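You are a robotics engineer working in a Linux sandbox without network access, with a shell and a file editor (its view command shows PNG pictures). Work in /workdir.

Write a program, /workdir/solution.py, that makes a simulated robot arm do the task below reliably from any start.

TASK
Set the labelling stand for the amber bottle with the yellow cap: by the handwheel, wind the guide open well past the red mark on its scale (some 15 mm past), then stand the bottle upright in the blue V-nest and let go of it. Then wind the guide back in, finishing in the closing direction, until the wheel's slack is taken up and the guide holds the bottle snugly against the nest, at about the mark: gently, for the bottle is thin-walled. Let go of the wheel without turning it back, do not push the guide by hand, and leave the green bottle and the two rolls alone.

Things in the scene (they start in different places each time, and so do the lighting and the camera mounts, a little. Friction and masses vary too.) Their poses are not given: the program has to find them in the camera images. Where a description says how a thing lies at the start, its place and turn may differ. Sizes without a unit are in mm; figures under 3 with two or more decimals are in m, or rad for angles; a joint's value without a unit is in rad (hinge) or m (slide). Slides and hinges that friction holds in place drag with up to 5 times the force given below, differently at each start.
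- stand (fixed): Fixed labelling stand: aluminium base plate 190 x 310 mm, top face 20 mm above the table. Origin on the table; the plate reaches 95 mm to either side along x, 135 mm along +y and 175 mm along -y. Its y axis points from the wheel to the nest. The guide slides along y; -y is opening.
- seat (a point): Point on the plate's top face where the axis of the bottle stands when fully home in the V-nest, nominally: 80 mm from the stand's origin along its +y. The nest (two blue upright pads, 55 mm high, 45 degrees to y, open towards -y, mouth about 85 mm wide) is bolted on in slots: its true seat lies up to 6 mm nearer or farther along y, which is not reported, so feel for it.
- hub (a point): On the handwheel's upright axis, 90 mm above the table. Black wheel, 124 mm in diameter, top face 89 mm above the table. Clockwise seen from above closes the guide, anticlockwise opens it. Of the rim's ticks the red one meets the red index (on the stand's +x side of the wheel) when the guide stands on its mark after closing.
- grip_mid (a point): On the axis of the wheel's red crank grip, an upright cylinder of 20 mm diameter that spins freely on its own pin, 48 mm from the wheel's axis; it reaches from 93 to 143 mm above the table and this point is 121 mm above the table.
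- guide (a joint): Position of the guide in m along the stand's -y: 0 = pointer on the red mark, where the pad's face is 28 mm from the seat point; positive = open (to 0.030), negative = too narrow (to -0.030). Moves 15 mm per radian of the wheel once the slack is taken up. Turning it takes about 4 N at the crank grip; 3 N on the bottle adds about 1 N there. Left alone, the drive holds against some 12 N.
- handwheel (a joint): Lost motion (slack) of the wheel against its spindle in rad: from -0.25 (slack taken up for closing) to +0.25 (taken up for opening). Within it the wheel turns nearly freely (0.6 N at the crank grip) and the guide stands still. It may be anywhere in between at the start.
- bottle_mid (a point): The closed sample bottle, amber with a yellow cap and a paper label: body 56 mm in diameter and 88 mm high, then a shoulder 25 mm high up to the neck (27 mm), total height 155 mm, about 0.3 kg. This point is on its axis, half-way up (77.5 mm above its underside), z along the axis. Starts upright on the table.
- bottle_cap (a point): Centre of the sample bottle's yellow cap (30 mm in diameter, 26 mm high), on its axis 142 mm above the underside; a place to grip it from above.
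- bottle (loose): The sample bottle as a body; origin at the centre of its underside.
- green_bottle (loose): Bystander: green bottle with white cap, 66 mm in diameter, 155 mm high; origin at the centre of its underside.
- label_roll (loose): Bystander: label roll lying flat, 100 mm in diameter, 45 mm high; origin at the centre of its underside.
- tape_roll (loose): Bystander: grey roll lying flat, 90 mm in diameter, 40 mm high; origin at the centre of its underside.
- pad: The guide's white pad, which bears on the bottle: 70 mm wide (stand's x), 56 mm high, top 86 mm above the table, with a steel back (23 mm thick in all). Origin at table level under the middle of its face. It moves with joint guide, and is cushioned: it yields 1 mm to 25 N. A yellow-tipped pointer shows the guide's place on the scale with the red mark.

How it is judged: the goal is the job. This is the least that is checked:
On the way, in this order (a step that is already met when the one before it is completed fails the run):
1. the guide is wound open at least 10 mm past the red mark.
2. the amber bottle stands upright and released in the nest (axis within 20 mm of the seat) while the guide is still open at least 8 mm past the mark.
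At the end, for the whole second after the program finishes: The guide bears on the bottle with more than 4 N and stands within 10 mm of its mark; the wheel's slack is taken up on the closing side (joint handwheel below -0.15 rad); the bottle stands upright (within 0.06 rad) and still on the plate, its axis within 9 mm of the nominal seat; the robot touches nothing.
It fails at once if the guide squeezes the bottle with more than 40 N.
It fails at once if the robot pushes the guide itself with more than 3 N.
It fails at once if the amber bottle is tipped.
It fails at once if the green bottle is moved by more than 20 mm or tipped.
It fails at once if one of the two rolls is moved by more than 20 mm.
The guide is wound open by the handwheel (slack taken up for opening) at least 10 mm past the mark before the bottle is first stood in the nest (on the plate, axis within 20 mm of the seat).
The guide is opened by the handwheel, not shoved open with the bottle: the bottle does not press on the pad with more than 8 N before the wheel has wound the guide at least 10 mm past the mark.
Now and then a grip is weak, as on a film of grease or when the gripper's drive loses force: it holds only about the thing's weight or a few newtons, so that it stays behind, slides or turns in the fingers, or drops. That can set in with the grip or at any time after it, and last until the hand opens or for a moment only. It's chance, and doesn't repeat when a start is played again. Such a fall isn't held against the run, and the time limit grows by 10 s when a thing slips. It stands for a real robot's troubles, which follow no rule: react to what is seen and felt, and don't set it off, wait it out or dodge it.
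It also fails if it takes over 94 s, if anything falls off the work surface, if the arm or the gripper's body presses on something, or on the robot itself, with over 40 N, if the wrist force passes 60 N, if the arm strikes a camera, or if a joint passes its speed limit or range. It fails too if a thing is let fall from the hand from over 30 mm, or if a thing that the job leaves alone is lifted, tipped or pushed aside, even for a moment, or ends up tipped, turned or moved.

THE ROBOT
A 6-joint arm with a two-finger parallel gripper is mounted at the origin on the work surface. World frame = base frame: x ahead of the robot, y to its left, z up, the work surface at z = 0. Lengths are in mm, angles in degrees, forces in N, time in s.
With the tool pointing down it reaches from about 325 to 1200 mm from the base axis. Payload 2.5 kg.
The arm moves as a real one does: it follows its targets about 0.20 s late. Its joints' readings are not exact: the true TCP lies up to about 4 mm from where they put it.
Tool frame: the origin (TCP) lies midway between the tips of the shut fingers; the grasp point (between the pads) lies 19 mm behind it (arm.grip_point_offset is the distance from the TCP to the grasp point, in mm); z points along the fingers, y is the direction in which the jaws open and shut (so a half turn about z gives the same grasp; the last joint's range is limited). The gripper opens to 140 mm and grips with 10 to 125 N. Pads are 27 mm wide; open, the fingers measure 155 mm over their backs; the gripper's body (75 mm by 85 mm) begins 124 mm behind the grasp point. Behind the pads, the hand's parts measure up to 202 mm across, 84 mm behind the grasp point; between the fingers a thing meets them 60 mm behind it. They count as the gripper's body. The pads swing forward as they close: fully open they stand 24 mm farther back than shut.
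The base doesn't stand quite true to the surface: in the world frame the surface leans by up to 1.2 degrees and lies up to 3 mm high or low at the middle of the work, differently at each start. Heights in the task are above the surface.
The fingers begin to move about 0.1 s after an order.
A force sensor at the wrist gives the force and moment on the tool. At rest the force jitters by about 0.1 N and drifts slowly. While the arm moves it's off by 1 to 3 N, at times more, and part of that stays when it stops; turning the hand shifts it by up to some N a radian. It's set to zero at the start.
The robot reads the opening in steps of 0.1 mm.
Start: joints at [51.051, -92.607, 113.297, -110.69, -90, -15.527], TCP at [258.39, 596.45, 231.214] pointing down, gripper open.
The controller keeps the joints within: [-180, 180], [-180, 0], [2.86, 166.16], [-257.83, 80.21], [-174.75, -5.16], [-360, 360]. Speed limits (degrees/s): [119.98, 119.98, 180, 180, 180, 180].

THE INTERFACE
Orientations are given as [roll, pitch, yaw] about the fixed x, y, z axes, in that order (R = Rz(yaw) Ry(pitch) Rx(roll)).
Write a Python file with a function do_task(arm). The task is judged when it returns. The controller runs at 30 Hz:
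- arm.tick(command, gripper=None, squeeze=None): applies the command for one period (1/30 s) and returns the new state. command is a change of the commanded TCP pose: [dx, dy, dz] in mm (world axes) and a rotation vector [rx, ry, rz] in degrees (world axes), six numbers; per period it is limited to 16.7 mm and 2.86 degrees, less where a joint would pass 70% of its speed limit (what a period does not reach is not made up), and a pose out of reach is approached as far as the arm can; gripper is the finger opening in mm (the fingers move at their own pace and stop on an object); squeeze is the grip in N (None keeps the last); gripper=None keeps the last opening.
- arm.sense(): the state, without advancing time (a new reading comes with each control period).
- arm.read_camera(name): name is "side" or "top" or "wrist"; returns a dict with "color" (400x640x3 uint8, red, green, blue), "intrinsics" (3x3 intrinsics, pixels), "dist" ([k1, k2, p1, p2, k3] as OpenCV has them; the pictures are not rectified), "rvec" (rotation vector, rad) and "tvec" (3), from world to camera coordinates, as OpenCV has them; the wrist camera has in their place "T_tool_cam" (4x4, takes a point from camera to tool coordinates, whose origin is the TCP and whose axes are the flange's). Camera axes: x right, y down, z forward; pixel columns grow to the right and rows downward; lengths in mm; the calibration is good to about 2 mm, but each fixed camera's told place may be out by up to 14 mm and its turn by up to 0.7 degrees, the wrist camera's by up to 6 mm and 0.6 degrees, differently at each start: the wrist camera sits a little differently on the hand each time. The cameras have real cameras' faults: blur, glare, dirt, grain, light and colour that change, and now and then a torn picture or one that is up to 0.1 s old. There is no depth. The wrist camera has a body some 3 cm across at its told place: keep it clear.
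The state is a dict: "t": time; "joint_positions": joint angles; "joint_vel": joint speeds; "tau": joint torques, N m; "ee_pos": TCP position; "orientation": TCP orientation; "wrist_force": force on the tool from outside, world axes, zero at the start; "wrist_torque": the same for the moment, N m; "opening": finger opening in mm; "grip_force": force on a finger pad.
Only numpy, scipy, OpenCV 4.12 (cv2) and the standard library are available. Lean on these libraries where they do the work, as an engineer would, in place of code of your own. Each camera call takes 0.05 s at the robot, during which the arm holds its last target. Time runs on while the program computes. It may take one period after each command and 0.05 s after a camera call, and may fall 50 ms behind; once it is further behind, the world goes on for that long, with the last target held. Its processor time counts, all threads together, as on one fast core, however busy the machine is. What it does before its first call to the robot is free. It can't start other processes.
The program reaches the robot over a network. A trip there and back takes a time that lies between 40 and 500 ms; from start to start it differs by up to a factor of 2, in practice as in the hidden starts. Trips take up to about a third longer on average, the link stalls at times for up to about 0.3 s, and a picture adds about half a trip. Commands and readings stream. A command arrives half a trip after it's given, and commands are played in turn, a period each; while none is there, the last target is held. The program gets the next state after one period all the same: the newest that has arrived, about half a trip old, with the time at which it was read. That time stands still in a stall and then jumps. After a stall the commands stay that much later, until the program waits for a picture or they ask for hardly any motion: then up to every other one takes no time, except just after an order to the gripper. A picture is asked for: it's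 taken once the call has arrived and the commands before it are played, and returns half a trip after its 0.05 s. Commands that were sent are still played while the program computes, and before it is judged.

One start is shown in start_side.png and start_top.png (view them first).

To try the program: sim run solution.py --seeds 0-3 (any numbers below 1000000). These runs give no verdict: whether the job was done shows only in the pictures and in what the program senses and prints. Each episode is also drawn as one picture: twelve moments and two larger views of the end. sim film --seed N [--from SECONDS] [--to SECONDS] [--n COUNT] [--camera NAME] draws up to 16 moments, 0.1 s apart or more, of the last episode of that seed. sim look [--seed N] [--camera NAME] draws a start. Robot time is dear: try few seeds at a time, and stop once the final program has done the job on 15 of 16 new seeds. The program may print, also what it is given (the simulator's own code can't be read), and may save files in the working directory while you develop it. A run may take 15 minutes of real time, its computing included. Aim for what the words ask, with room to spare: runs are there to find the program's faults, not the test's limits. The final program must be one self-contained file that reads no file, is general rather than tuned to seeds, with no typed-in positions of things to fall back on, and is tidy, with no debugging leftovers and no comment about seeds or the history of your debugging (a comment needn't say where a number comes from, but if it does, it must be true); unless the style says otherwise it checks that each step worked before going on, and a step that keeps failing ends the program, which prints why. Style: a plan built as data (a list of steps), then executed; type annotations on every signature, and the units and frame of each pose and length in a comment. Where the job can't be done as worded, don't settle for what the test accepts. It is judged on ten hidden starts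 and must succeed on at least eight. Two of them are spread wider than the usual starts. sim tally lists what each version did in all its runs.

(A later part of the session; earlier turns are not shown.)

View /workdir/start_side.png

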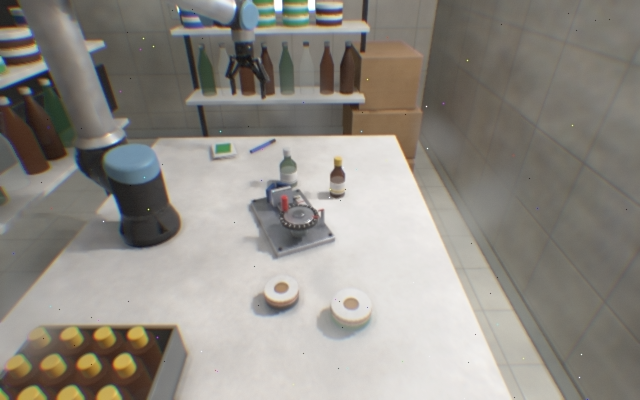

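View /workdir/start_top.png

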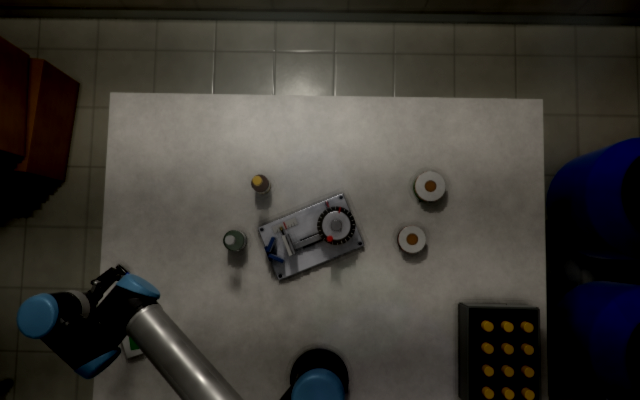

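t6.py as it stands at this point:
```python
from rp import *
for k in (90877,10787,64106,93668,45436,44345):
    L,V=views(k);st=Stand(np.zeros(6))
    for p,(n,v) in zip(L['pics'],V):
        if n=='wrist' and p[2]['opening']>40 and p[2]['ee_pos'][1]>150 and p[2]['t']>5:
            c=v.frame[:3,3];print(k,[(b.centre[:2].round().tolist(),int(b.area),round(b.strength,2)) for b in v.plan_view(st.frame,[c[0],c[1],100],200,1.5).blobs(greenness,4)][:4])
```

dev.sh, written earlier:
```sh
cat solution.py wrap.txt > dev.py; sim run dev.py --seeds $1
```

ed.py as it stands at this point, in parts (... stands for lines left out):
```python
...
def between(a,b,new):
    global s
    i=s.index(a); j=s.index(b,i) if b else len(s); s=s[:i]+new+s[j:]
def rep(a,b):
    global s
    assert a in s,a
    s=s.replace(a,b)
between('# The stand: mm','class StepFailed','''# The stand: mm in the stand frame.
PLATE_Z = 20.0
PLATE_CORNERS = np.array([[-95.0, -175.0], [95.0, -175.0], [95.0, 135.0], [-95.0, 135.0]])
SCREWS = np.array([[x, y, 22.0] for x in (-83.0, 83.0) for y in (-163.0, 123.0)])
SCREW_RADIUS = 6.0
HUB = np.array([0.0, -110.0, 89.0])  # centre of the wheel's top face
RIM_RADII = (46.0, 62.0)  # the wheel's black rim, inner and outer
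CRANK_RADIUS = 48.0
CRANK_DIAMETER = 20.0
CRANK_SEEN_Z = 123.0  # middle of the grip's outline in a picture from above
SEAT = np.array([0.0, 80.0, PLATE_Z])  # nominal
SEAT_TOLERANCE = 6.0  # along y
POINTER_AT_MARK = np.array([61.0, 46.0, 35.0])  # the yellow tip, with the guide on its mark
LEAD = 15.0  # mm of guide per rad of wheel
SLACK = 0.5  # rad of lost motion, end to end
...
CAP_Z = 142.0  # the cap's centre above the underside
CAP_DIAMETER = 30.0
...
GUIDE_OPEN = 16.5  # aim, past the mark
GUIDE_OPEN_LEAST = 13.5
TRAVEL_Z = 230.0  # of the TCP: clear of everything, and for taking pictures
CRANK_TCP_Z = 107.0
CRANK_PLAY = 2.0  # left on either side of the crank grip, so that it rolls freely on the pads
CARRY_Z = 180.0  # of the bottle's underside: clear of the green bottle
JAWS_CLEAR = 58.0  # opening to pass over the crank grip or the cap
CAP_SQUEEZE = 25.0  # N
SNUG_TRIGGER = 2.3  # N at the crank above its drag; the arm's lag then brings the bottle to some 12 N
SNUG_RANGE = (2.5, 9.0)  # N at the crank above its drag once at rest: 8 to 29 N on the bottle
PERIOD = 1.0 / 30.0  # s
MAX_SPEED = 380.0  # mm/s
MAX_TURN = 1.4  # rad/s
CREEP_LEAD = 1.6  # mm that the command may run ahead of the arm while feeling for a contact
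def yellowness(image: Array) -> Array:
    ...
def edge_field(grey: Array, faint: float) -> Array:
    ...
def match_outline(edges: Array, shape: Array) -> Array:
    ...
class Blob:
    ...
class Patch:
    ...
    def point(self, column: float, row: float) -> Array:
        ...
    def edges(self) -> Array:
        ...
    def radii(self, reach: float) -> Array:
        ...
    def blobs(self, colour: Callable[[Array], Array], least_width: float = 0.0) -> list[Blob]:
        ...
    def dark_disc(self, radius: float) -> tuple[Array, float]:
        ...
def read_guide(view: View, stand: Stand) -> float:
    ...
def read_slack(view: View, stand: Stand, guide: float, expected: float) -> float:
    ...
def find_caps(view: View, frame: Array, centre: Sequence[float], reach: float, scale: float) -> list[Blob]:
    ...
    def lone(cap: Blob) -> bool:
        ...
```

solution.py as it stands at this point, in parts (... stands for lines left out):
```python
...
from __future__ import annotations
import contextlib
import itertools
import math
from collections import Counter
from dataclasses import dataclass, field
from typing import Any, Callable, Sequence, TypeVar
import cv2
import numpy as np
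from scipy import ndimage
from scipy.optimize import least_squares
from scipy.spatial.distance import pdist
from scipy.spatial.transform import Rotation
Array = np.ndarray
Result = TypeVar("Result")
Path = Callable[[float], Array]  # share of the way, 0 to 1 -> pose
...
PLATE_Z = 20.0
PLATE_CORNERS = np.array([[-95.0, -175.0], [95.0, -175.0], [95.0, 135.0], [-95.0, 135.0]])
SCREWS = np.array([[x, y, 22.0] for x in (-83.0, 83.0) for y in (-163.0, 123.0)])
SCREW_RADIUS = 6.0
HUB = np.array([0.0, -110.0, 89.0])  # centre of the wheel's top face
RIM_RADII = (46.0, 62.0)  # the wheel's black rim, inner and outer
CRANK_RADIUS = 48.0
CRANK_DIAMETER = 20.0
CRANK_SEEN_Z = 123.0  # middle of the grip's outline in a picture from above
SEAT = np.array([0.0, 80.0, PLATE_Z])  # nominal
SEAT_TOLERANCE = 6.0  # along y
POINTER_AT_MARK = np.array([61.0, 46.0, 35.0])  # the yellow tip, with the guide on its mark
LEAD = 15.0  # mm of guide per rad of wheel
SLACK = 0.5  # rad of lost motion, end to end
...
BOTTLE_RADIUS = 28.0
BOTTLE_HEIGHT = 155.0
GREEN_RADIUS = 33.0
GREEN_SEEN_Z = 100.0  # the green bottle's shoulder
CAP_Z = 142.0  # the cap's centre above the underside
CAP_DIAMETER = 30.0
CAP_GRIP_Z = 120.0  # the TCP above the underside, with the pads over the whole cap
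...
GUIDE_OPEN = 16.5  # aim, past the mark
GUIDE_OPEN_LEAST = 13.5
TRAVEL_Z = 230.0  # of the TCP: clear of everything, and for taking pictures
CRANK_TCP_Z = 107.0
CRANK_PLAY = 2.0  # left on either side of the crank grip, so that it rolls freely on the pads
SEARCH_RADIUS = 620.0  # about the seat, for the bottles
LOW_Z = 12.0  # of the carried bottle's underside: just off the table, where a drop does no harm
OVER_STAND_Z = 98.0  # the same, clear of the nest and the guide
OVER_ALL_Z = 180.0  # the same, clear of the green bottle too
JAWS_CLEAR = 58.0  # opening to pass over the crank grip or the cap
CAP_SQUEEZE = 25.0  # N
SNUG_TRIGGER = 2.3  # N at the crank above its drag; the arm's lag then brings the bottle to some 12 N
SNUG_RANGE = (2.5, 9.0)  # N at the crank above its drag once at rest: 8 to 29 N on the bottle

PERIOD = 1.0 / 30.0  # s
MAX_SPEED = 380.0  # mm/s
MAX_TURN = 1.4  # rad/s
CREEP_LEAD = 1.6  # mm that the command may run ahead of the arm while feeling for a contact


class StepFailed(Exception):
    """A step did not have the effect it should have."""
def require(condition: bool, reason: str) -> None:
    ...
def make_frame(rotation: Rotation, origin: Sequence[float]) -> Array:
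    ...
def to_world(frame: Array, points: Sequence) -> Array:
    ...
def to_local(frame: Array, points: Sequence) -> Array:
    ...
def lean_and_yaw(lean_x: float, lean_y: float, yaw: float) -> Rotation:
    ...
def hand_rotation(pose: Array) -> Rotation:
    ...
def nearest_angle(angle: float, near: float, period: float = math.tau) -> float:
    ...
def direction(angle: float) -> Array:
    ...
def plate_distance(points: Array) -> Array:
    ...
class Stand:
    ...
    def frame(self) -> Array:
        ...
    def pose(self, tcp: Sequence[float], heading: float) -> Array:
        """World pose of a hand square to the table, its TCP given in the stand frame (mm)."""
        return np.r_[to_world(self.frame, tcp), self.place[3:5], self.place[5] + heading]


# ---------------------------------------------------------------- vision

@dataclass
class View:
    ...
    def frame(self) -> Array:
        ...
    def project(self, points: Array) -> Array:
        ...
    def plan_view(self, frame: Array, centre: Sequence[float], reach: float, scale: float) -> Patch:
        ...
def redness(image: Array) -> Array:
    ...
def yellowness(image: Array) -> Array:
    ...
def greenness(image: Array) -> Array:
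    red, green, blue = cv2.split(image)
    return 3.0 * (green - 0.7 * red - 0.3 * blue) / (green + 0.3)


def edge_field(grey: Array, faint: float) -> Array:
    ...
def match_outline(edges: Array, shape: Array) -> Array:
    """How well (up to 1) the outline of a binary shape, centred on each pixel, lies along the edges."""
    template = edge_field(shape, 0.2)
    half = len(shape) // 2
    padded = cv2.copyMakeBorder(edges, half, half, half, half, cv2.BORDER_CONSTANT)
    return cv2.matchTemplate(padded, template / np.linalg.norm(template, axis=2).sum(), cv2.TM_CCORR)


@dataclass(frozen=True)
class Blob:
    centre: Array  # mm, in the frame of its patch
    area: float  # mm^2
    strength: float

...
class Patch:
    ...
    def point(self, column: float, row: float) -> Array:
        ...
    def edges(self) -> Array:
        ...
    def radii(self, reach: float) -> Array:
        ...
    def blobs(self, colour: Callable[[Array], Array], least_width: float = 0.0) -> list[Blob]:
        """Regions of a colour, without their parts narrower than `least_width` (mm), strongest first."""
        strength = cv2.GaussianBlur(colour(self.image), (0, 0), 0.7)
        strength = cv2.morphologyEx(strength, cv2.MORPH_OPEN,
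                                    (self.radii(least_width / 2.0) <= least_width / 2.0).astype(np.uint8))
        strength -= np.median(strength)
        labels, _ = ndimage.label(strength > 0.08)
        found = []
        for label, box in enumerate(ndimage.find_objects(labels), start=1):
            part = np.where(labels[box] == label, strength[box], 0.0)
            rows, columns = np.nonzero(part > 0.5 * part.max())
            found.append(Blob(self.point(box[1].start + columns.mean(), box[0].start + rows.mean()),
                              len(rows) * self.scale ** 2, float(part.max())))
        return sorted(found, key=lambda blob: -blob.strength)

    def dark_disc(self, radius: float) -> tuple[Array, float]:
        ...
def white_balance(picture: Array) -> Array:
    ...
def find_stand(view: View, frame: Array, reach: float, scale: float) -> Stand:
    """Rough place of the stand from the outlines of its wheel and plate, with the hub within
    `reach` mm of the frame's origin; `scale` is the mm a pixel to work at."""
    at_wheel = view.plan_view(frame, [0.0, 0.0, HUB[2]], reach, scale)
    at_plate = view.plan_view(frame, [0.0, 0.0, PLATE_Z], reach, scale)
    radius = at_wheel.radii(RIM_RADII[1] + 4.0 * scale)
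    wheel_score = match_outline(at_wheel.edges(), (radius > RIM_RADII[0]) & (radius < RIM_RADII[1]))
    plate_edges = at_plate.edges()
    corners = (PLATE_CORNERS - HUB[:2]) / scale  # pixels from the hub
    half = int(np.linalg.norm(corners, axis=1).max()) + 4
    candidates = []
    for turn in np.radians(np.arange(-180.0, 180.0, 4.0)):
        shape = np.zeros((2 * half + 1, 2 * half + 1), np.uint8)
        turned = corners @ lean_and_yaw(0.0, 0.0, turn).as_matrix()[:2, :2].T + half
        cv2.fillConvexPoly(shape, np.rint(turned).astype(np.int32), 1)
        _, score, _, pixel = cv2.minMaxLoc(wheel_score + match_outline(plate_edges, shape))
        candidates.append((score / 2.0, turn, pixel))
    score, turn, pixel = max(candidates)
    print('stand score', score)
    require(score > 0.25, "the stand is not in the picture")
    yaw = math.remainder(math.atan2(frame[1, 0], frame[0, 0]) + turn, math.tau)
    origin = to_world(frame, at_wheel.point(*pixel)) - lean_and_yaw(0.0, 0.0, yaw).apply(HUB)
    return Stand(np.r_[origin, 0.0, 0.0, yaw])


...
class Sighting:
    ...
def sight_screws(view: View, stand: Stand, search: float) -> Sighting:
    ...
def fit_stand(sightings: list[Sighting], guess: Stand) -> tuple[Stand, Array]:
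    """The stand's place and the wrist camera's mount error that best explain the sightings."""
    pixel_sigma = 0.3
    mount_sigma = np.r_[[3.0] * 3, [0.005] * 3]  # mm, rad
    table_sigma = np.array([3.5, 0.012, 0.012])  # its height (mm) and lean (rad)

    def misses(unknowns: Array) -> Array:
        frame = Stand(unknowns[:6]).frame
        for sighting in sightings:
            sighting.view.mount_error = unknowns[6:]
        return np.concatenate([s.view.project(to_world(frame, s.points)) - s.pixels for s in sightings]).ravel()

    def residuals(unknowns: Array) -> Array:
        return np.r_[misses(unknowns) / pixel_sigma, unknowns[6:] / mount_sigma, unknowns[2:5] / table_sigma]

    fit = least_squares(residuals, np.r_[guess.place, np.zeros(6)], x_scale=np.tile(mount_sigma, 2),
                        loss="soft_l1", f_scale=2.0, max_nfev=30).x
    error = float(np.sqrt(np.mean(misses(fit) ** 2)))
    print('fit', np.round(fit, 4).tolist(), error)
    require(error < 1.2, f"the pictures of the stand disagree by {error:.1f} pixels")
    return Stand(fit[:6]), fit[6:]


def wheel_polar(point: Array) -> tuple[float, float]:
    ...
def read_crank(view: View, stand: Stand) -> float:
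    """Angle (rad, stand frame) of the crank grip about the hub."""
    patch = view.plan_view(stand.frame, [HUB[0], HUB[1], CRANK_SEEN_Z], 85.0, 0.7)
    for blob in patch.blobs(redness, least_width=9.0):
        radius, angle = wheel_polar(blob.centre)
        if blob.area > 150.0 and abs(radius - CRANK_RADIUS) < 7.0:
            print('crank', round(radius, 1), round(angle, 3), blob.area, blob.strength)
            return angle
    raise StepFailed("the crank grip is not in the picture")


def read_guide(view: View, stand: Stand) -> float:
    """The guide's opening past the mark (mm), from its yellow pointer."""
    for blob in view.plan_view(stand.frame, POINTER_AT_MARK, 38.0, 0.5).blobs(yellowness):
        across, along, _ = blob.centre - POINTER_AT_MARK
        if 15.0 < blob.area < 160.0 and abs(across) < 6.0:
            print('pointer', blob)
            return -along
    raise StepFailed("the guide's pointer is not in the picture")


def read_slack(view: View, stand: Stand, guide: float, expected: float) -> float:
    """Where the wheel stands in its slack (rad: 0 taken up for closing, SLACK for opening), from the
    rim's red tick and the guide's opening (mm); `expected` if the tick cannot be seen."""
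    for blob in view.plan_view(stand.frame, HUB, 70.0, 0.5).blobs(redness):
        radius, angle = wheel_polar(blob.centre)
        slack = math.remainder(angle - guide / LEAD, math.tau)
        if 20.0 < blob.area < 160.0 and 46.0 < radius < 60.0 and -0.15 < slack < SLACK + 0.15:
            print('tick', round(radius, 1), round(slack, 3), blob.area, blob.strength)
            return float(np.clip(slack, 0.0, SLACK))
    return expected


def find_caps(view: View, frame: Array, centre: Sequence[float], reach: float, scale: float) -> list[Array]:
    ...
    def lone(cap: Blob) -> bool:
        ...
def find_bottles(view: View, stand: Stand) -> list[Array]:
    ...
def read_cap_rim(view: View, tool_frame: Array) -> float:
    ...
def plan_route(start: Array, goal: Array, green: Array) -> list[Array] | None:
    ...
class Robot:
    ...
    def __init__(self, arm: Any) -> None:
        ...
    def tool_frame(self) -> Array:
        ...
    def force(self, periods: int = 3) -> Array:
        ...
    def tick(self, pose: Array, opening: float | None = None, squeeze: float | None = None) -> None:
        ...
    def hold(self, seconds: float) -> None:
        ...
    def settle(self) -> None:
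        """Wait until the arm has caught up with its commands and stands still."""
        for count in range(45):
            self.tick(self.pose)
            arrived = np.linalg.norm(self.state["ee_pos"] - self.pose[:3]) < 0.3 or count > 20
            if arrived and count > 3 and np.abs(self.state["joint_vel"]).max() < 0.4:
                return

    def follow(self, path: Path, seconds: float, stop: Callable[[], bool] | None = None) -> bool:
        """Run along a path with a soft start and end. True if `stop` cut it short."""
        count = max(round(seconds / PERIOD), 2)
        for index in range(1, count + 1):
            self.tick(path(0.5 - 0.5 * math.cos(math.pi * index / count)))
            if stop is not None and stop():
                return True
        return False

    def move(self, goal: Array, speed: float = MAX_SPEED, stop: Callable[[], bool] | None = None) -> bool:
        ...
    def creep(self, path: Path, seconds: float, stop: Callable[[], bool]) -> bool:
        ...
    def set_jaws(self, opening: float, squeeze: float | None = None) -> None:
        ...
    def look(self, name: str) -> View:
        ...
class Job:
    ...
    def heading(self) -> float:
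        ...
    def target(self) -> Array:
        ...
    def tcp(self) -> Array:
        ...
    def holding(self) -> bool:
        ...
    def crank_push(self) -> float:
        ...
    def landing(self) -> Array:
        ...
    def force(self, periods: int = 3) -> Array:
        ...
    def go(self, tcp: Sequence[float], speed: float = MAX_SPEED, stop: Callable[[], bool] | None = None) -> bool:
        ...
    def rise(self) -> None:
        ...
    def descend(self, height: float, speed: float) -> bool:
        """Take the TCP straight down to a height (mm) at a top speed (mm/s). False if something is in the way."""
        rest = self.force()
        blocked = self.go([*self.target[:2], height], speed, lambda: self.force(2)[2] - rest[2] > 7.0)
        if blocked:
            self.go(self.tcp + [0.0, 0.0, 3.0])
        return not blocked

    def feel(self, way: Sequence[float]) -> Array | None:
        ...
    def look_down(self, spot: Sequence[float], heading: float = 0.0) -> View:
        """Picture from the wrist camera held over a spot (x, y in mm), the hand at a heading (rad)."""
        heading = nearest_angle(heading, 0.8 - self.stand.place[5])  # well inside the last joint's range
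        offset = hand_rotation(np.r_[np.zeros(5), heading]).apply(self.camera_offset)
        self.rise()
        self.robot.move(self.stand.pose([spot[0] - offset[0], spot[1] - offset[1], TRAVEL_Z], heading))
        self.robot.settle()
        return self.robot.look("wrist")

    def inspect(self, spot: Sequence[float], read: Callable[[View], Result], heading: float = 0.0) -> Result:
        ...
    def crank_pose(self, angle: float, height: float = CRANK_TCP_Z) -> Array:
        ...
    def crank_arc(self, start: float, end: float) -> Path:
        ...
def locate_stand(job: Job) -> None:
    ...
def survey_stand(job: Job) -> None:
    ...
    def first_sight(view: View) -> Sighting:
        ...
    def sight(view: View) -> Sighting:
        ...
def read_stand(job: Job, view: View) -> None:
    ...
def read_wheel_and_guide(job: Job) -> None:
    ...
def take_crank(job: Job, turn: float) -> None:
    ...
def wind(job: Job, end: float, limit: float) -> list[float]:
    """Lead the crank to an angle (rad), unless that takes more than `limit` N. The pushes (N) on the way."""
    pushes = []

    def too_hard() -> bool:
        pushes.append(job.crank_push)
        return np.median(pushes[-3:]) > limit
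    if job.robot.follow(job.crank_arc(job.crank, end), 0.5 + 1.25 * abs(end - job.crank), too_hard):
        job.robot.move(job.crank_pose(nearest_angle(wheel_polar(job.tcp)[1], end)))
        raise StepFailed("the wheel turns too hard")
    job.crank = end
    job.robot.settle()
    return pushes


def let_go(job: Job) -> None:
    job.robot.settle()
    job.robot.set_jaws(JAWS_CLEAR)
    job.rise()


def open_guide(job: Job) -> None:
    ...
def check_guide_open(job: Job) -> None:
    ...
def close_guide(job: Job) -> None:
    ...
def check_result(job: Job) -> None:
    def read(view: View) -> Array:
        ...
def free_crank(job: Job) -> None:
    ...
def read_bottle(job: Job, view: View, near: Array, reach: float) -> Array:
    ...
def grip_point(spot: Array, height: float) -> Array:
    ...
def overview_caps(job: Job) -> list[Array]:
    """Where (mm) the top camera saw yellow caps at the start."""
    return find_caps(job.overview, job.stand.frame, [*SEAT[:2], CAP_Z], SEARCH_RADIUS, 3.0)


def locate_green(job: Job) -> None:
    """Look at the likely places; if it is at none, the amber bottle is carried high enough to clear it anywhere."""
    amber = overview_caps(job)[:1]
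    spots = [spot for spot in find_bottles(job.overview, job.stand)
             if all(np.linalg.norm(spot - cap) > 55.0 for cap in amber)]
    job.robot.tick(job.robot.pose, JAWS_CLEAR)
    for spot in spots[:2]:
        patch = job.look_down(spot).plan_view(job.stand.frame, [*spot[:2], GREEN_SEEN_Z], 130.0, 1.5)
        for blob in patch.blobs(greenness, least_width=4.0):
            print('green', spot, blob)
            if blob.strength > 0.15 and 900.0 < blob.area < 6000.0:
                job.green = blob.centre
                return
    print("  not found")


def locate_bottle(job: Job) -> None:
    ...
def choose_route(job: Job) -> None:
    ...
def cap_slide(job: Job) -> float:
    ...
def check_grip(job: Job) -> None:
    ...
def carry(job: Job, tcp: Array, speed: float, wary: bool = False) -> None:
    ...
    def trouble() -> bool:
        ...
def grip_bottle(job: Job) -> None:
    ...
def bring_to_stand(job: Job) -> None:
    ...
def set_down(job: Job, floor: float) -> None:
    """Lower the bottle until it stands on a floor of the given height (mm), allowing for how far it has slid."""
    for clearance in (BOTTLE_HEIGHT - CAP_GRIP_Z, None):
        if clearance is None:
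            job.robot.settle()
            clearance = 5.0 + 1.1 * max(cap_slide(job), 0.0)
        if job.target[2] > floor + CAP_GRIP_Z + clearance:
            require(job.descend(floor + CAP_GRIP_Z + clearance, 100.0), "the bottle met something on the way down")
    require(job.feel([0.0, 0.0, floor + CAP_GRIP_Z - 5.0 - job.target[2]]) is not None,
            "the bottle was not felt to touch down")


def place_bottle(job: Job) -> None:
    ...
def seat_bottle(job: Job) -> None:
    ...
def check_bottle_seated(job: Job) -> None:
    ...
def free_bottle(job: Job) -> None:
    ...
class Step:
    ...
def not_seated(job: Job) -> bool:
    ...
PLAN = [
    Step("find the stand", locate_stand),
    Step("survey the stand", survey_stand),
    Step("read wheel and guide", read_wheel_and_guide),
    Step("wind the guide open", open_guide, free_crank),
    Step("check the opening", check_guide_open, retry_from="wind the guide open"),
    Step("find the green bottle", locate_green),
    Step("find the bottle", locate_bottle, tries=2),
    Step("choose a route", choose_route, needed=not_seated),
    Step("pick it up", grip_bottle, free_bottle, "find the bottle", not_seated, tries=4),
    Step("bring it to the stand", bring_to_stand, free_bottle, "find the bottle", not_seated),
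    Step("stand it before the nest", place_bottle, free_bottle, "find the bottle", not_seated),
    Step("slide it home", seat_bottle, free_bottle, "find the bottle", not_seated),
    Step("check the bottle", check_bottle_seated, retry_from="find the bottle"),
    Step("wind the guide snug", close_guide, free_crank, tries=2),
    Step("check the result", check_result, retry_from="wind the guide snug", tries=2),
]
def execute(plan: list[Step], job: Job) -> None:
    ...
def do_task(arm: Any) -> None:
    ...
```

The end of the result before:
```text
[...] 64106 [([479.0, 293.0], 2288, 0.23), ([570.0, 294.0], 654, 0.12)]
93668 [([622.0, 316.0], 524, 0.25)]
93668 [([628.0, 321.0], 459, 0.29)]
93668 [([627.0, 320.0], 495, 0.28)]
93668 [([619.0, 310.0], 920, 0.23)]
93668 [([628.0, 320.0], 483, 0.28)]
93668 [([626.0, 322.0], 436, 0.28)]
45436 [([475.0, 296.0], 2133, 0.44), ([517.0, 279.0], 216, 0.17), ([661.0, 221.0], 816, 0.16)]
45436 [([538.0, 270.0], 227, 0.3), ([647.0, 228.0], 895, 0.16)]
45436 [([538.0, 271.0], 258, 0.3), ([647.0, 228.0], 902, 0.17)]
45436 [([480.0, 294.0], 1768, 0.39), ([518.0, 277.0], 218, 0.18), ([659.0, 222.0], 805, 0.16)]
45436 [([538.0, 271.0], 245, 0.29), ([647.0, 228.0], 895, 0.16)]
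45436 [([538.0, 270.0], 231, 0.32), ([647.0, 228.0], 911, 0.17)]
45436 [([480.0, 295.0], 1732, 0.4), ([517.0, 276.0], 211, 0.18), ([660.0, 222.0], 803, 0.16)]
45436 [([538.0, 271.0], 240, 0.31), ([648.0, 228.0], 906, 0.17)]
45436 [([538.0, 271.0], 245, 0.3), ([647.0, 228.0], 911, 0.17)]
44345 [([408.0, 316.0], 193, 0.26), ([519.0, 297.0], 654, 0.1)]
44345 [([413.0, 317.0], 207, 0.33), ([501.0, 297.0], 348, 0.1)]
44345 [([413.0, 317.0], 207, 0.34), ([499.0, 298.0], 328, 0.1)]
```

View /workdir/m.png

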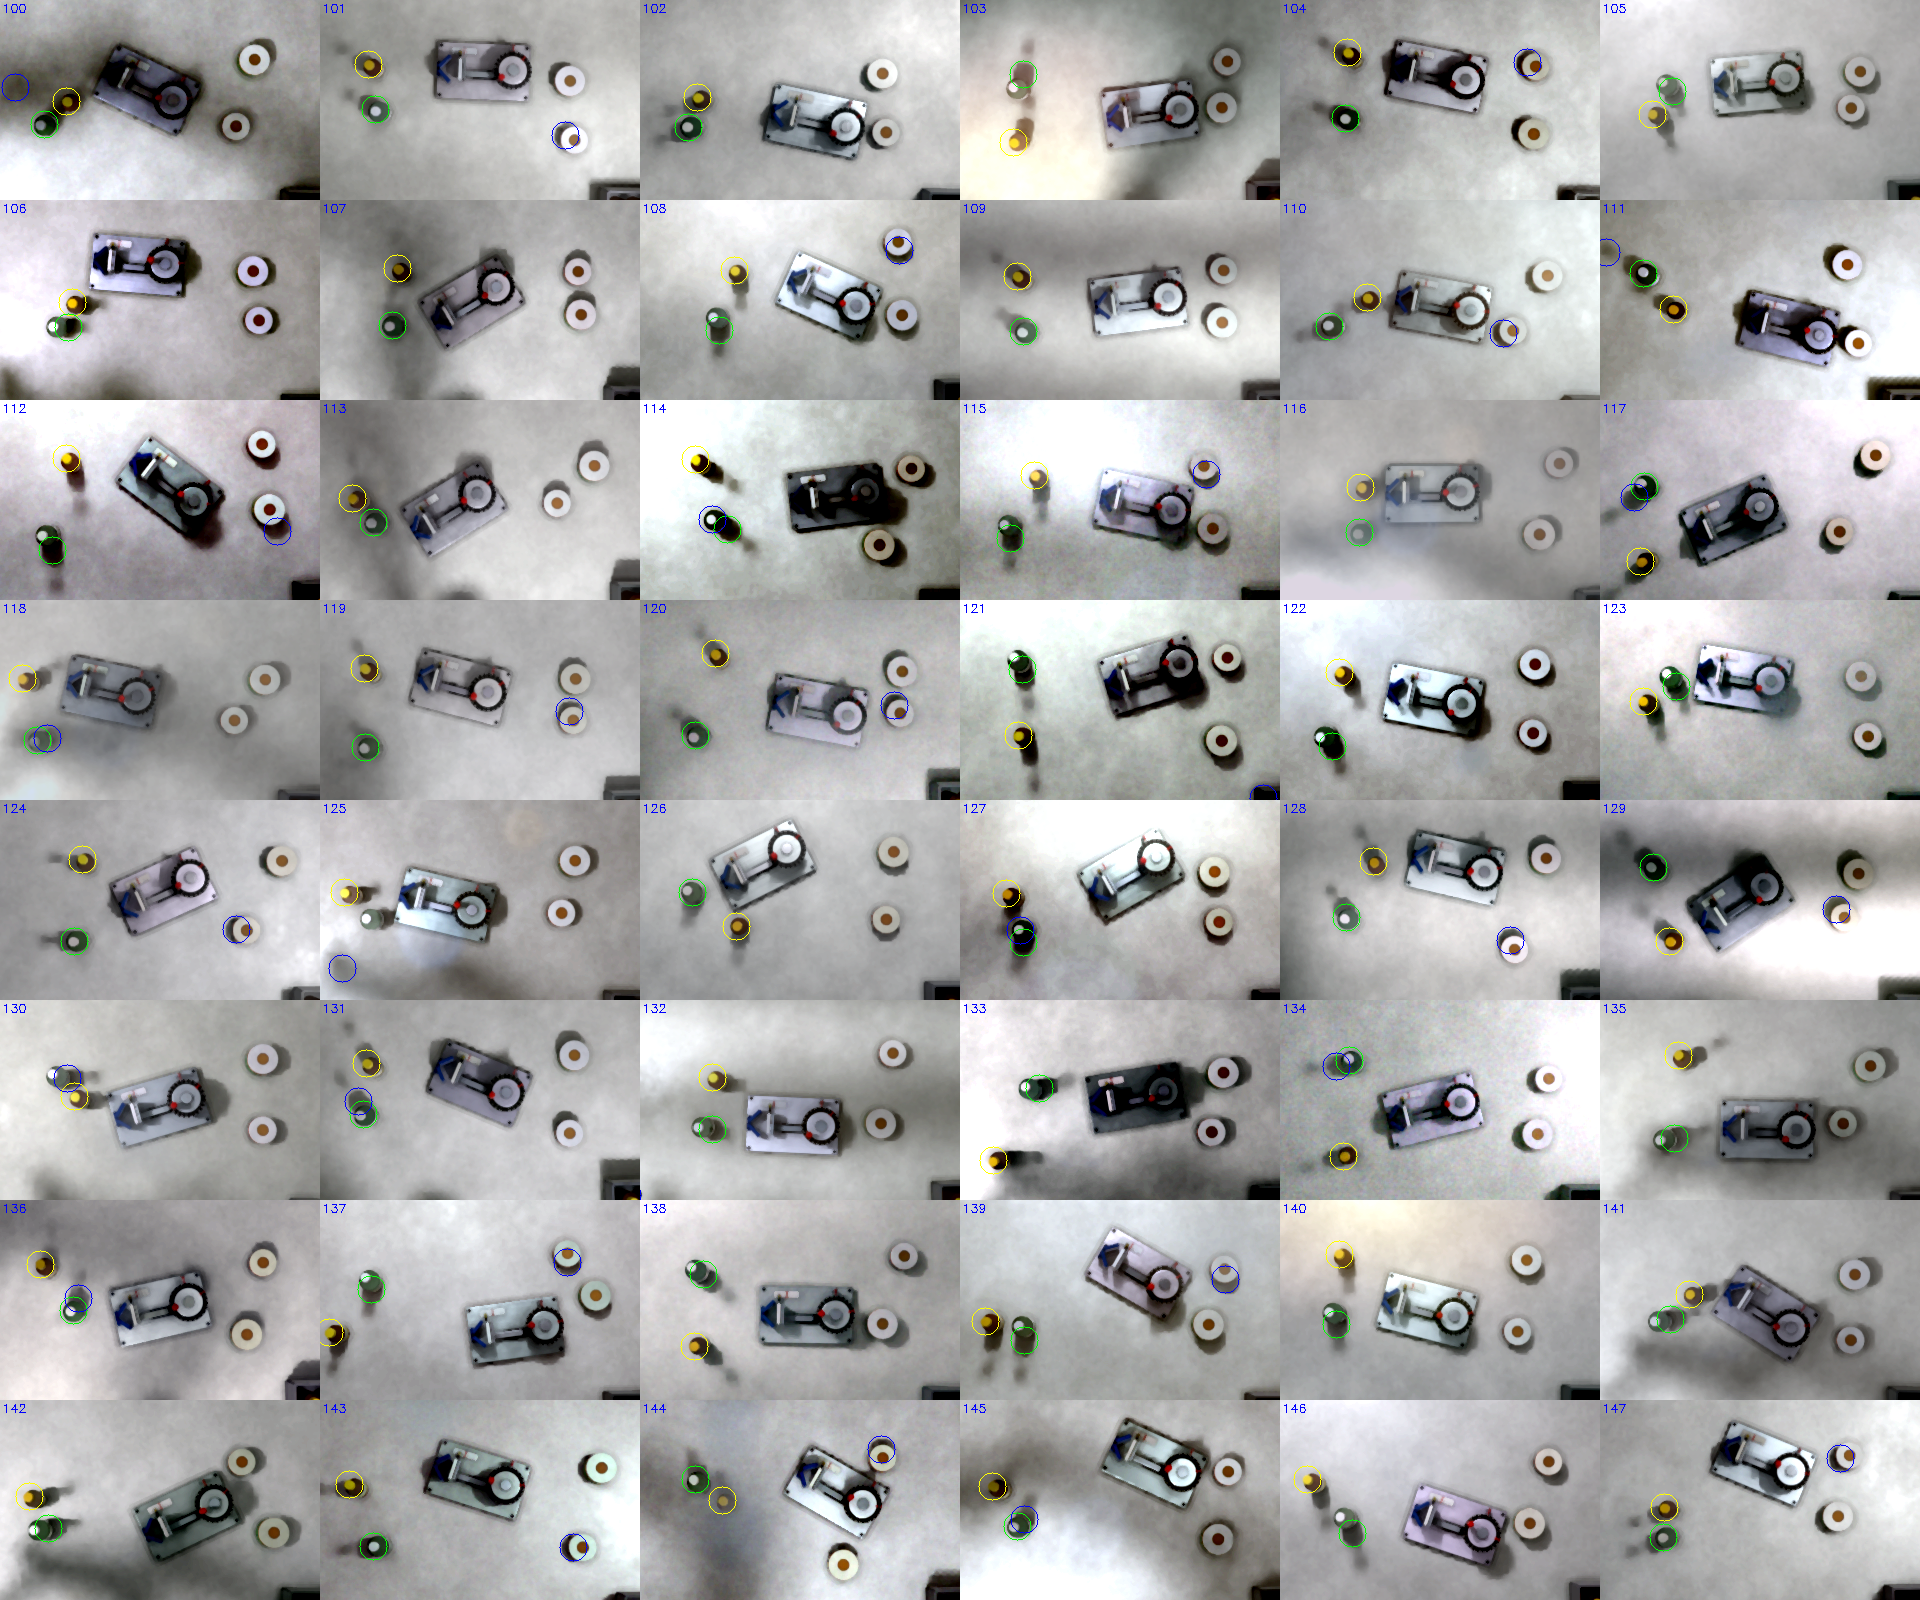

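```bash
cd /workdir; cat > ed6.py <<'E'
exec(open('ed.py').read().split("between('# The stand")[0])
rep("    return 3.0 * (green - 0.7 * red - 0.3 * blue) / (green + 0.3)","    return np.minimum(4.0 * np.minimum(green - red, 2.0 * (green - blue)) / (green + 0.3), 0.2)")
rep('''    area: float  # mm^2
''','''    area: float  # mm^2
    hull_area: float  # mm^2, with its holes and bays
''')
rep('''            found.append(Blob(self.point(box[1].start + columns.mean(), box[0].start + rows.mean()),
                              len(rows) * self.scale ** 2, float(part.max())))''','''            hull = cv2.convexHull(np.c_[columns, rows].astype(np.int32))
            found.append(Blob(self.point(box[1].start + columns.mean(), box[0].start + rows.mean()),
                              len(rows) * self.scale ** 2, cv2.contourArea(hull) * self.scale ** 2, float(part.max())))''')
rep('''            print('green', spot, blob)
            if blob.strength > 0.15 and 900.0 < blob.area < 6000.0:
''','''            if blob.area > 300: print('green', spot, blob)
            if 2000.0 < blob.hull_area < 6500.0 and 0.3 < blob.area / blob.hull_area < 0.88:  # a ring round its cap
''')
rep('''             if all(np.linalg.norm(spot - cap) > 55.0 for cap in amber)]''','''             if job.stand.in_reach(spot) and all(np.linalg.norm(spot - cap) > 55.0 for cap in amber)]''')
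rep('''    return find_caps(job.overview, job.stand.frame, [*SEAT[:2], CAP_Z], SEARCH_RADIUS, 3.0)''','''    caps = find_caps(job.overview, job.stand.frame, [*SEAT[:2], CAP_Z], SEARCH_RADIUS, 3.0)
    return [cap for cap in caps if job.stand.in_reach(cap)]''')
rep('''self.place[3:5], self.place[5] + heading]
''','''self.place[3:5], self.place[5] + heading]

    def in_reach(self, point: Array) -> bool:
        """Whether a downward hand can get to a point (mm, stand frame)."""
        return REACH[0] < np.linalg.norm(to_world(self.frame, point)[:2]) < REACH[1]
''')
rep('''PERIOD = 1.0 / 30.0  # s
''','''# The arm.
PERIOD = 1.0 / 30.0  # s
REACH = (335.0, 1150.0)  # mm from the base axis
''')
rep('''        self.robot.move(self.stand.pose([spot[0] - offset[0], spot[1] - offset[1], TRAVEL_Z], heading))
        self.robot.settle()
        return self.robot.look("wrist")
''','''        pose = self.stand.pose([spot[0] - offset[0], spot[1] - offset[1], TRAVEL_Z], heading)
        radius = np.linalg.norm(pose[:2])
        pose[:2] *= np.clip(radius, *REACH) / radius
        self.robot.move(pose)
        self.robot.settle()
        view = self.robot.look("wrist")
        self.robot.resync()
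        return view
''')
rep('''    def follow(''','''    def resync(self) -> None:
        """At rest in free air: if the controller has cut commands short, go on from where the arm really is."""
        measured = Rotation.from_matrix(self.tool_frame[:3, :3])
        if (np.linalg.norm(self.state["ee_pos"] - self.pose[:3]) > 1.0
                or (measured * hand_rotation(self.pose).inv()).magnitude() > 0.006):
            yaw = nearest_angle(math.radians(self.state["orientation"][2]), self.pose[5])
            lean = (measured * hand_rotation(np.r_[np.zeros(5), yaw]).inv()).as_rotvec()[:2]
            print('resync', self.pose, self.state["ee_pos"])
            self.pose = np.r_[self.state["ee_pos"], lean, yaw]

    def follow(''')
rep('''    for clearance in (BOTTLE_HEIGHT - CAP_GRIP_Z, None):
        if clearance is None:
            job.robot.settle()
            clearance = 5.0 + 1.1 * max(cap_slide(job), 0.0)
        if job.target[2] > floor + CAP_GRIP_Z + clearance:
            require(job.descend(floor + CAP_GRIP_Z + clearance, 100.0), "the bottle met something on the way down")
''','''    def lower_to(clearance: float) -> None:
        if job.target[2] > floor + CAP_GRIP_Z + clearance:
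            require(job.descend(floor + CAP_GRIP_Z + clearance, 100.0), "the bottle met something on the way down")

    lower_to(BOTTLE_HEIGHT - CAP_GRIP_Z)  # the farthest it can have slid and still be held
    job.robot.settle()
    lower_to(5.0 + 1.1 * max(cap_slide(job), 0.0))
''')
rep("    job.robot.settle()\n    set_down(job, PLATE_Z)","    job.robot.hold(0.2)\n    set_down(job, PLATE_Z)")
rep("            print('pointer', blob)\n","            print('pointer', blob.area, round(blob.strength, 2))\n")
rep("            print('crank', round(radius, 1), round(angle, 3), blob.area, blob.strength)\n","")
rep("            print('tick', round(radius, 1), round(slack, 3), blob.area, blob.strength)\n","")
rep("    print('fit', np.round(fit, 4).tolist(), error)\n","")
rep("    print('stand score', score)\n","")
open('solution.py','w').write(s)
E
python3 ed6.py; python3 t6.py | head -12; sh dev.sh 123-126
```

```text
90877 [([506.0, 244.0], 2475, 0.2)]
10787 [([621.0, 326.0], 3060, 0.29), ([559.0, 200.0], 315, 0.14), ([631.0, 190.0], 119, 0.14), ([513.0, 234.0], 47, 0.12)]
10787 []
10787 [([622.0, 332.0], 3397, 0.25), ([583.0, 91.0], 155, 0.16), ([598.0, 76.0], 148, 0.14), ([610.0, 74.0], 65, 0.11)]
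64106 [([476.0, 298.0], 1982, 0.2)]
64106 [([481.0, 291.0], 2628, 0.2), ([529.0, 293.0], 74, 0.09)]
64106 [([481.0, 291.0], 2623, 0.2), ([529.0, 293.0], 72, 0.09), ([524.0, 272.0], 11, 0.08)]
93668 [([611.0, 305.0], 2236, 0.21)]
93668 [([618.0, 305.0], 2164, 0.21)]
93668 [([618.0, 305.0], 2178, 0.21)]
93668 [([611.0, 307.0], 1937, 0.2)]
93668 [([618.0, 305.0], 2128, 0.2)]
seed 123: ran (59.96 s, 1.7 s of it while the program computed)
  peaks (forces smoothed over 0.04 s; joint_speed as a share of its limit): {'wrist_N': 8.12, 'joint_speed': 0.57}
  printed:
      0.0 s  find the stand
      0.2 s  survey the stand
     10.8 s  read wheel and guide
    pointer 62.25 0.19
      guide -15.3 mm past the mark, wheel 0.49 rad from the closing side of its slack
     11.4 s  wind the guide open
    drag 4.070529788732529
     19.5 s  check the opening
    pointer 62.5 0.2
      guide +15.6 mm past the mark, wheel 0.50 rad from the closing side of its slack
     21.8 s  find the green bottle
    green [-63. 191. 142.] Blob(centre=array([-42.45386266, 208.60890558, 100.        ]), area=2097.0, hull_area=3035.25, strength=0.21533121168613434)
     23.5 s  find the bottle
    bottle [-127.32258065  282.48387097  142.        ] [-134.52727342  266.55380008    0.        ] [-135.40262891  267.31043079    0.        ]
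     26.0 s  choose a route
    route [array([-136.     ,   95.90525])] 98.0
     26.0 s  pick it up
    slide 0.5644270165838324 24.94654208421707
     29.1 s  bring it to the stand
    slide 1.1322420890268385 24.926370978355408
     31.3 s  stand it before the nest
    slide 1.7034758151153653 24.915454387664795
    standing [-8.01890728e-14  6.92070000e+01  1.40706159e+02]
     37.2 s  slide it home
      seat felt +4.4 mm from its nominal place
     42.4 s  check the bottle
    placed [3.33778371e-02 8.44566088e+01 2.00000000e+01]
     43.5 s  wind the guide snug
      about 12 N on the bottle 3.9906401932239532 0.2795114886872536
     56.9 s  check the result
    pointer 67.0 0.21
      guide -5.8 mm past the mark, wheel 0.06 rad from the closing side of its slack, bottle at (0.2, 86.8) mm
    Done after 58.6 s
    log 98823
seed 124: ran (61.7 s, 1.64 s of it while the program computed)
  peaks (forces smoothed over 0.04 s; joint_speed as a share of its limit): {'wrist_N': 10.25, 'joint_speed': 0.59}
  printed:
      0.0 s  find the stand
      0.2 s  survey the stand
     11.0 s  read wheel and guide
    pointer 74.5 0.26
      guide -20.0 mm past the mark, wheel 0.18 rad from the closing side of its slack
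     11.8 s  wind the guide open
    drag 4.028706774115562
     21.3 s  check the opening
    pointer 80.75 0.28
      guide +16.4 mm past the mark, wheel 0.50 rad from the closing side of its slack
     23.6 s  find the green bottle
    green [ -6. 287. 142.] Blob(centre=array([-30.06453305, 300.15844701, 100.        ]), area=2144.25, hull_area=3089.25, strength=0.20813794434070587)
     25.7 s  find the bottle
    bottle [213.0625  160.84375 142.     ] [184.61021736 173.70214813   0.        ] [183.69646286 173.73213499   0.        ]
     28.6 s  choose a route
    route [array([ 45.33333333, 176.        ])] 98.0
     28.6 s  pick it up
    slide 0.0 25.914273262023926
     31.8 s  bring it to the stand
    slide 0.0 25.915878117084503
     33.6 s  stand it before the nest
    slide 0.0 25.918487012386322
    standing [-7.42765833e-15  6.88119195e+01  1.40429666e+02]
     38.5 s  slide it home
      seat felt +5.6 mm from its nominal place
     44.1 s  check the bottle
    placed [-0.73420931 84.83841216 20.        ]
     45.3 s  wind the guide snug
      about 12 N on the bottle 3.9879857003688812 0.26761222883262326
     58.8 s  check the result
    pointer 60.5 0.26
      guide -6.6 mm past the mark, wheel 0.05 rad from the closing side of its slack, bottle at (-0.0, 87.1) mm
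    Done after 60.3 s
    log 3129
seed 125: ran (67.59 s, 1.77 s of it while the program computed)
  peaks (forces smoothed over 0.04 s; joint_speed as a share of its limit): {'wrist_N': 10.58, 'joint_speed': 0.61}
  printed:
      0.0 s  find the stand
      0.3 s  survey the stand
     10.8 s  read wheel and guide
    pointer 64.75 0.3
      guide -22.2 mm past the mark, wheel 0.11 rad from the closing side of its slack
     11.6 s  wind the guide open
    drag 4.039653986692429
     21.9 s  check the opening
    pointer 76.0 0.27
      guide +15.5 mm past the mark, wheel 0.50 rad from the closing side of its slack
     24.3 s  find the green bottle
    green [342. 311. 142.] Blob(centre=array([399.8591716 , 398.39467456, 100.        ]), area=5703.75, hull_area=8425.125, strength=0.11493412405252457)
    green [342. 311. 142.] Blob(centre=array([401.34354486, 267.41794311, 100.        ]), area=1028.25, hull_area=1802.25, strength=0.10584073513746262)
    green [342. 311. 142.] Blob(centre=array([396.09763314, 235.36390533, 100.        ]), area=1140.75, hull_area=1802.25, strength=0.0951937809586525)
    green [342. 311. 142.] Blob(centre=array([390.08759124, 365.99635036, 100.        ]), area=308.25, hull_area=385.875, strength=0.09465363621711731)
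    green [342. 311. 142.] Blob(centre=array([385.40577889, 321.10050251, 100.        ]), area=895.5, hull_area=1227.375, strength=0.09200398623943329)
      not found
     29.9 s  find the bottle
    bottle [-53.59550562 279.85393258 142.        ] [-42.43409082 281.39333002   0.        ] [-44.61048676 281.66490363   0.        ]
     33.5 s  choose a route
    route [] 180.0
     33.5 s  pick it up
    slide 0.0 24.853389859199524
     36.7 s  bring it to the stand
    slide 0.0 24.85330045223236
     37.6 s  stand it before the nest
    slide 0.0 24.82445240020752
    standing [6.80491170e-14 6.92458882e+01 1.40903479e+02]
     45.1 s  slide it home
      seat felt +4.1 mm from its nominal place
     50.3 s  check the bottle
    placed [6.87208049e-02 8.34641387e+01 2.00000000e+01]
     51.5 s  wind the guide snug
      about 11 N on the bottle 4.001003801822662 0.2587876796494384
     64.8 s  check the result
    pointer 64.5 0.29
      guide -4.5 mm past the mark, wheel 0.05 rad from the closing side of its slack, bottle at (-0.1, 85.7) mm
    Done after 66.2 s
    log 91440
seed 126: ran (57.57 s, 1.68 s of it while the program computed)
  peaks (forces smoothed over 0.04 s; joint_speed as a share of its limit): {'wrist_N': 10.04, 'joint_speed': 0.61}
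  printed:
      0.0 s  find the stand
      0.2 s  survey the stand
     11.0 s  read wheel and guide
    pointer 57.75 0.17
      guide -18.5 mm past the mark, wheel 0.06 rad from the closing side of its slack
     11.6 s  wind the guide open
    drag 4.01657871901989
     21.3 s  check the opening
    pointer 72.5 0.19
      guide +16.1 mm past the mark, wheel 0.50 rad from the closing side of its slack
     23.7 s  find the green bottle
    green [  0. 215. 142.] Blob(centre=array([ 10.91657143, 222.90114286, 100.        ]), area=1968.75, hull_area=2932.875, strength=0.2111450880765915)
     25.5 s  find the bottle
    bottle [-153.09677419  136.90322581  142.        ] [-152.8887205   137.85356138    0.        ] [-153.78297153  137.7691536     0.        ]
     28.3 s  choose a route
    route [array([-136.        ,   95.69762931])] 98.0
     28.3 s  pick it up
    slide 0.0 26.63721203338355
     31.5 s  bring it to the stand
    slide -0.5644420076321184 26.645416838291567
     32.7 s  stand it before the nest
    slide 0.0 26.654023338051047
    standing [-8.97852807e-15  6.89301724e+01  1.41284021e+02]
     38.2 s  slide it home
      seat felt -3.8 mm from its nominal place
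     42.0 s  check the bottle
    placed [-0.60733896 75.54313214 20.        ]
     43.2 s  wind the guide snug
      about 12 N on the bottle 4.006844088435173 0.2041491927663932
     54.8 s  check the result
    pointer 44.0 0.16
      guide +3.9 mm past the mark, wheel 0.04 rad from the closing side of its slack, bottle at (-0.4, 77.7) mm
    Done after 56.2 s
    log 37554
seed 123 drawn, picture: /workdir/pics/film_11_123.png
seed 124 drawn, picture: /workdir/pics/film_11_124.png
seed 125 drawn, picture: /workdir/pics/film_11_125.png
seed 126 drawn, picture: /workdir/pics/film_11_126.png
4 run
```

```bash
cd /workdir; cat > ed7.py <<'E'
exec(open('ed.py').read().split("between('# The stand")[0])
rep("    for spot in spots[:2]:\n","    for spot in spots[:1] + amber:  # close to the amber bottle it is hard to tell apart from above\n")
rep("GREEN_SEEN_Z], 130.0, 1.5)","GREEN_SEEN_Z], 140.0, 1.5)")
rep("""            if 2000.0 < blob.hull_area < 6500.0 and 0.3 < blob.area / blob.hull_area < 0.88:  # a ring round its cap
""","""            ring = 2200.0 < blob.hull_area < 5500.0 and 0.4 < blob.area / blob.hull_area < 0.88  # round its white cap
            if ring and blob.strength > 0.16:
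""")
rep('''False if something is in the way."""
        rest = self.force()
        blocked = self.go([*self.target[:2], height], speed, lambda: self.force(2)[2] - rest[2] > 7.0)
        if blocked:
            self.go(self.tcp + [0.0, 0.0, 3.0])
        return not blocked
''','''
        False if something is in the way, or if what the hand held drops."""
        rest, held = self.force(), self.holding
        stopped = self.go([*self.target[:2], height], speed,
                          lambda: self.force(2)[2] - rest[2] > 7.0 or (held and not self.holding))
        if stopped:
            self.go(self.tcp + [0.0, 0.0, 3.0])
        return not stopped
''')
rep("(mm/s). \n","(mm/s).\n")
rep('''            require(job.descend(floor + CAP_GRIP_Z + clearance, 100.0), "the bottle met something on the way down")''','''            require(job.descend(floor + CAP_GRIP_Z + clearance, 100.0), "the bottle dropped or met something")''')
open('solution.py','w').write(s)
E
python3 ed7.py
cat > inj.txt <<'E'

import os
_n=[0];_tick=Robot.tick;_J=[];_init=Job.__init__
def _i(s,*a): _init(s,*a);_J.append(s)
Job.__init__=_i
def _t(s,pose,opening=None,squeeze=None):
    j=_J[0]
    if _n[0]==0 and j.last_held is not None and j.holding and np.linalg.norm((j.tcp-j.bottle)[:2])>45 and j.tcp[2]<140:
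        _n[0]=1;_J.append(0);print('INJECT low drop',s.state['t'])
    if _n[0]==2 and j.holding and np.linalg.norm((j.tcp-j.landing)[:2])<2 and j.tcp[2]<205:
        _n[0]=3;_J[1]=0;print('INJECT slot drop',s.state['t'])
    if _n[0] in(1,3):
        opening=38.;_J[1]+=1
        if _J[1]>5:_n[0]+=1;opening=0. if _n[0]==4 else 38.
    _tick(s,pose,opening,squeeze)
Robot.tick=_t
_d=do_task
def do_task(arm):
    _d(arm);j=_J[0];take_crank(j,-.2);o=[]
    j.robot.creep(j.crank_arc(j.crank,j.crank-.25),5.,lambda:o.append(round(j.crank_push,1)) or j.crank_push>11);print(o);let_go(j)
E
cat solution.py inj.txt wrap.txt > dev.py; sim run dev.py --seeds 130
```

```text
seed 130: ran (72.16 s, 1.37 s of it while the program computed)
  peaks (forces smoothed over 0.04 s; joint_speed as a share of its limit): {'wrist_N': 12.67, 'joint_speed': 0.62}
  printed:
      0.0 s  find the stand
      0.3 s  survey the stand
     10.7 s  read wheel and guide
    pointer 61.25 0.25
      guide -16.8 mm past the mark, wheel 0.07 rad from the closing side of its slack
     11.4 s  wind the guide open
    drag 4.033637344837189
     20.9 s  check the opening
    pointer 68.25 0.24
      guide +15.3 mm past the mark, wheel 0.50 rad from the closing side of its slack
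     23.3 s  find the green bottle
    green [-111.  611.  142.] Blob(centre=array([-192.54385105,  666.16046056,  100.        ]), area=4592.25, hull_area=4682.25, strength=0.22076384723186493)
    green [ 95.96551724 228.68965517 142.        ] Blob(centre=array([166.20181214, 272.92973079, 100.        ]), area=1190.25, hull_area=1906.875, strength=0.20801156759262085)
      not found
     29.2 s  find the bottle
    bottle [ 95.96551724 228.68965517 142.        ] [ 94.92917364 219.28560465   0.        ] [ 93.91066363 219.93863774   0.        ]
     30.9 s  choose a route
    route [] 180.0
     30.9 s  pick it up
    slide -0.5661108357619207 24.530505537986755
     33.9 s  bring it to the stand
    slide 0.0 24.530125558376312
     34.3 s  stand it before the nest
    slide -1.128833742414554 24.509654939174652
    standing [-7.37749238e-14  6.93296703e+01  1.40583478e+02]
     41.5 s  slide it home
      seat felt +0.0 mm from its nominal place
     45.8 s  check the bottle
    placed [ 0.30294906 79.80160858 20.        ]
     47.0 s  wind the guide snug
    INJECT low drop 50.6583
      about 12 N on the bottle 4.049933552742004 0.40887974699719765
     61.6 s  check the result
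    pointer 55.5 0.26
      guide -0.2 mm past the mark, wheel 0.03 rad from the closing side of its slack, bottle at (0.4, 82.4) mm
    Done after 63.0 s
    [0.0, 0.0, 0.0, 0.0, 0.0, 0.0, 0.0, 0.0, 0.0, 0.0, 0.0, 0.0, 0.0, 0.0, 0.0, 0.0, 0.0, 0.0, 0.0, 0.0, 0.0, 0.0, 0.0, 0.0, 0.0, 0.0, 0.0, 0.0, 0.0, 0.0, 0.0, 0.0, 0.0, 0.0, 0.0, 0.0, 0.0, 0.5, 1.0, 1.7, 2.1, 2.6, 3.1, 3.6, 4.1, 4.7, 5.1, 5.6, 6.0, 6.5, 7.0, 7.5, 7.7, 7.8, 7.9, 8.0, 8.1, 8.2, 8.4, 8.5, 8.6, 8.7, 8.8, 8.9, 9.0, 9.1, 9.2, 9.3, 9.4, 9.6, 9.7, 9.8, 9.9, 10.0, 10.1, 10.2, 10.3, 10.5, 10.5, 10.7, 10.8, 10.9, 11.0, 11.1]
    log 95240
seed 130 drawn, picture: /workdir/pics/film_12_130.png
1 run
```

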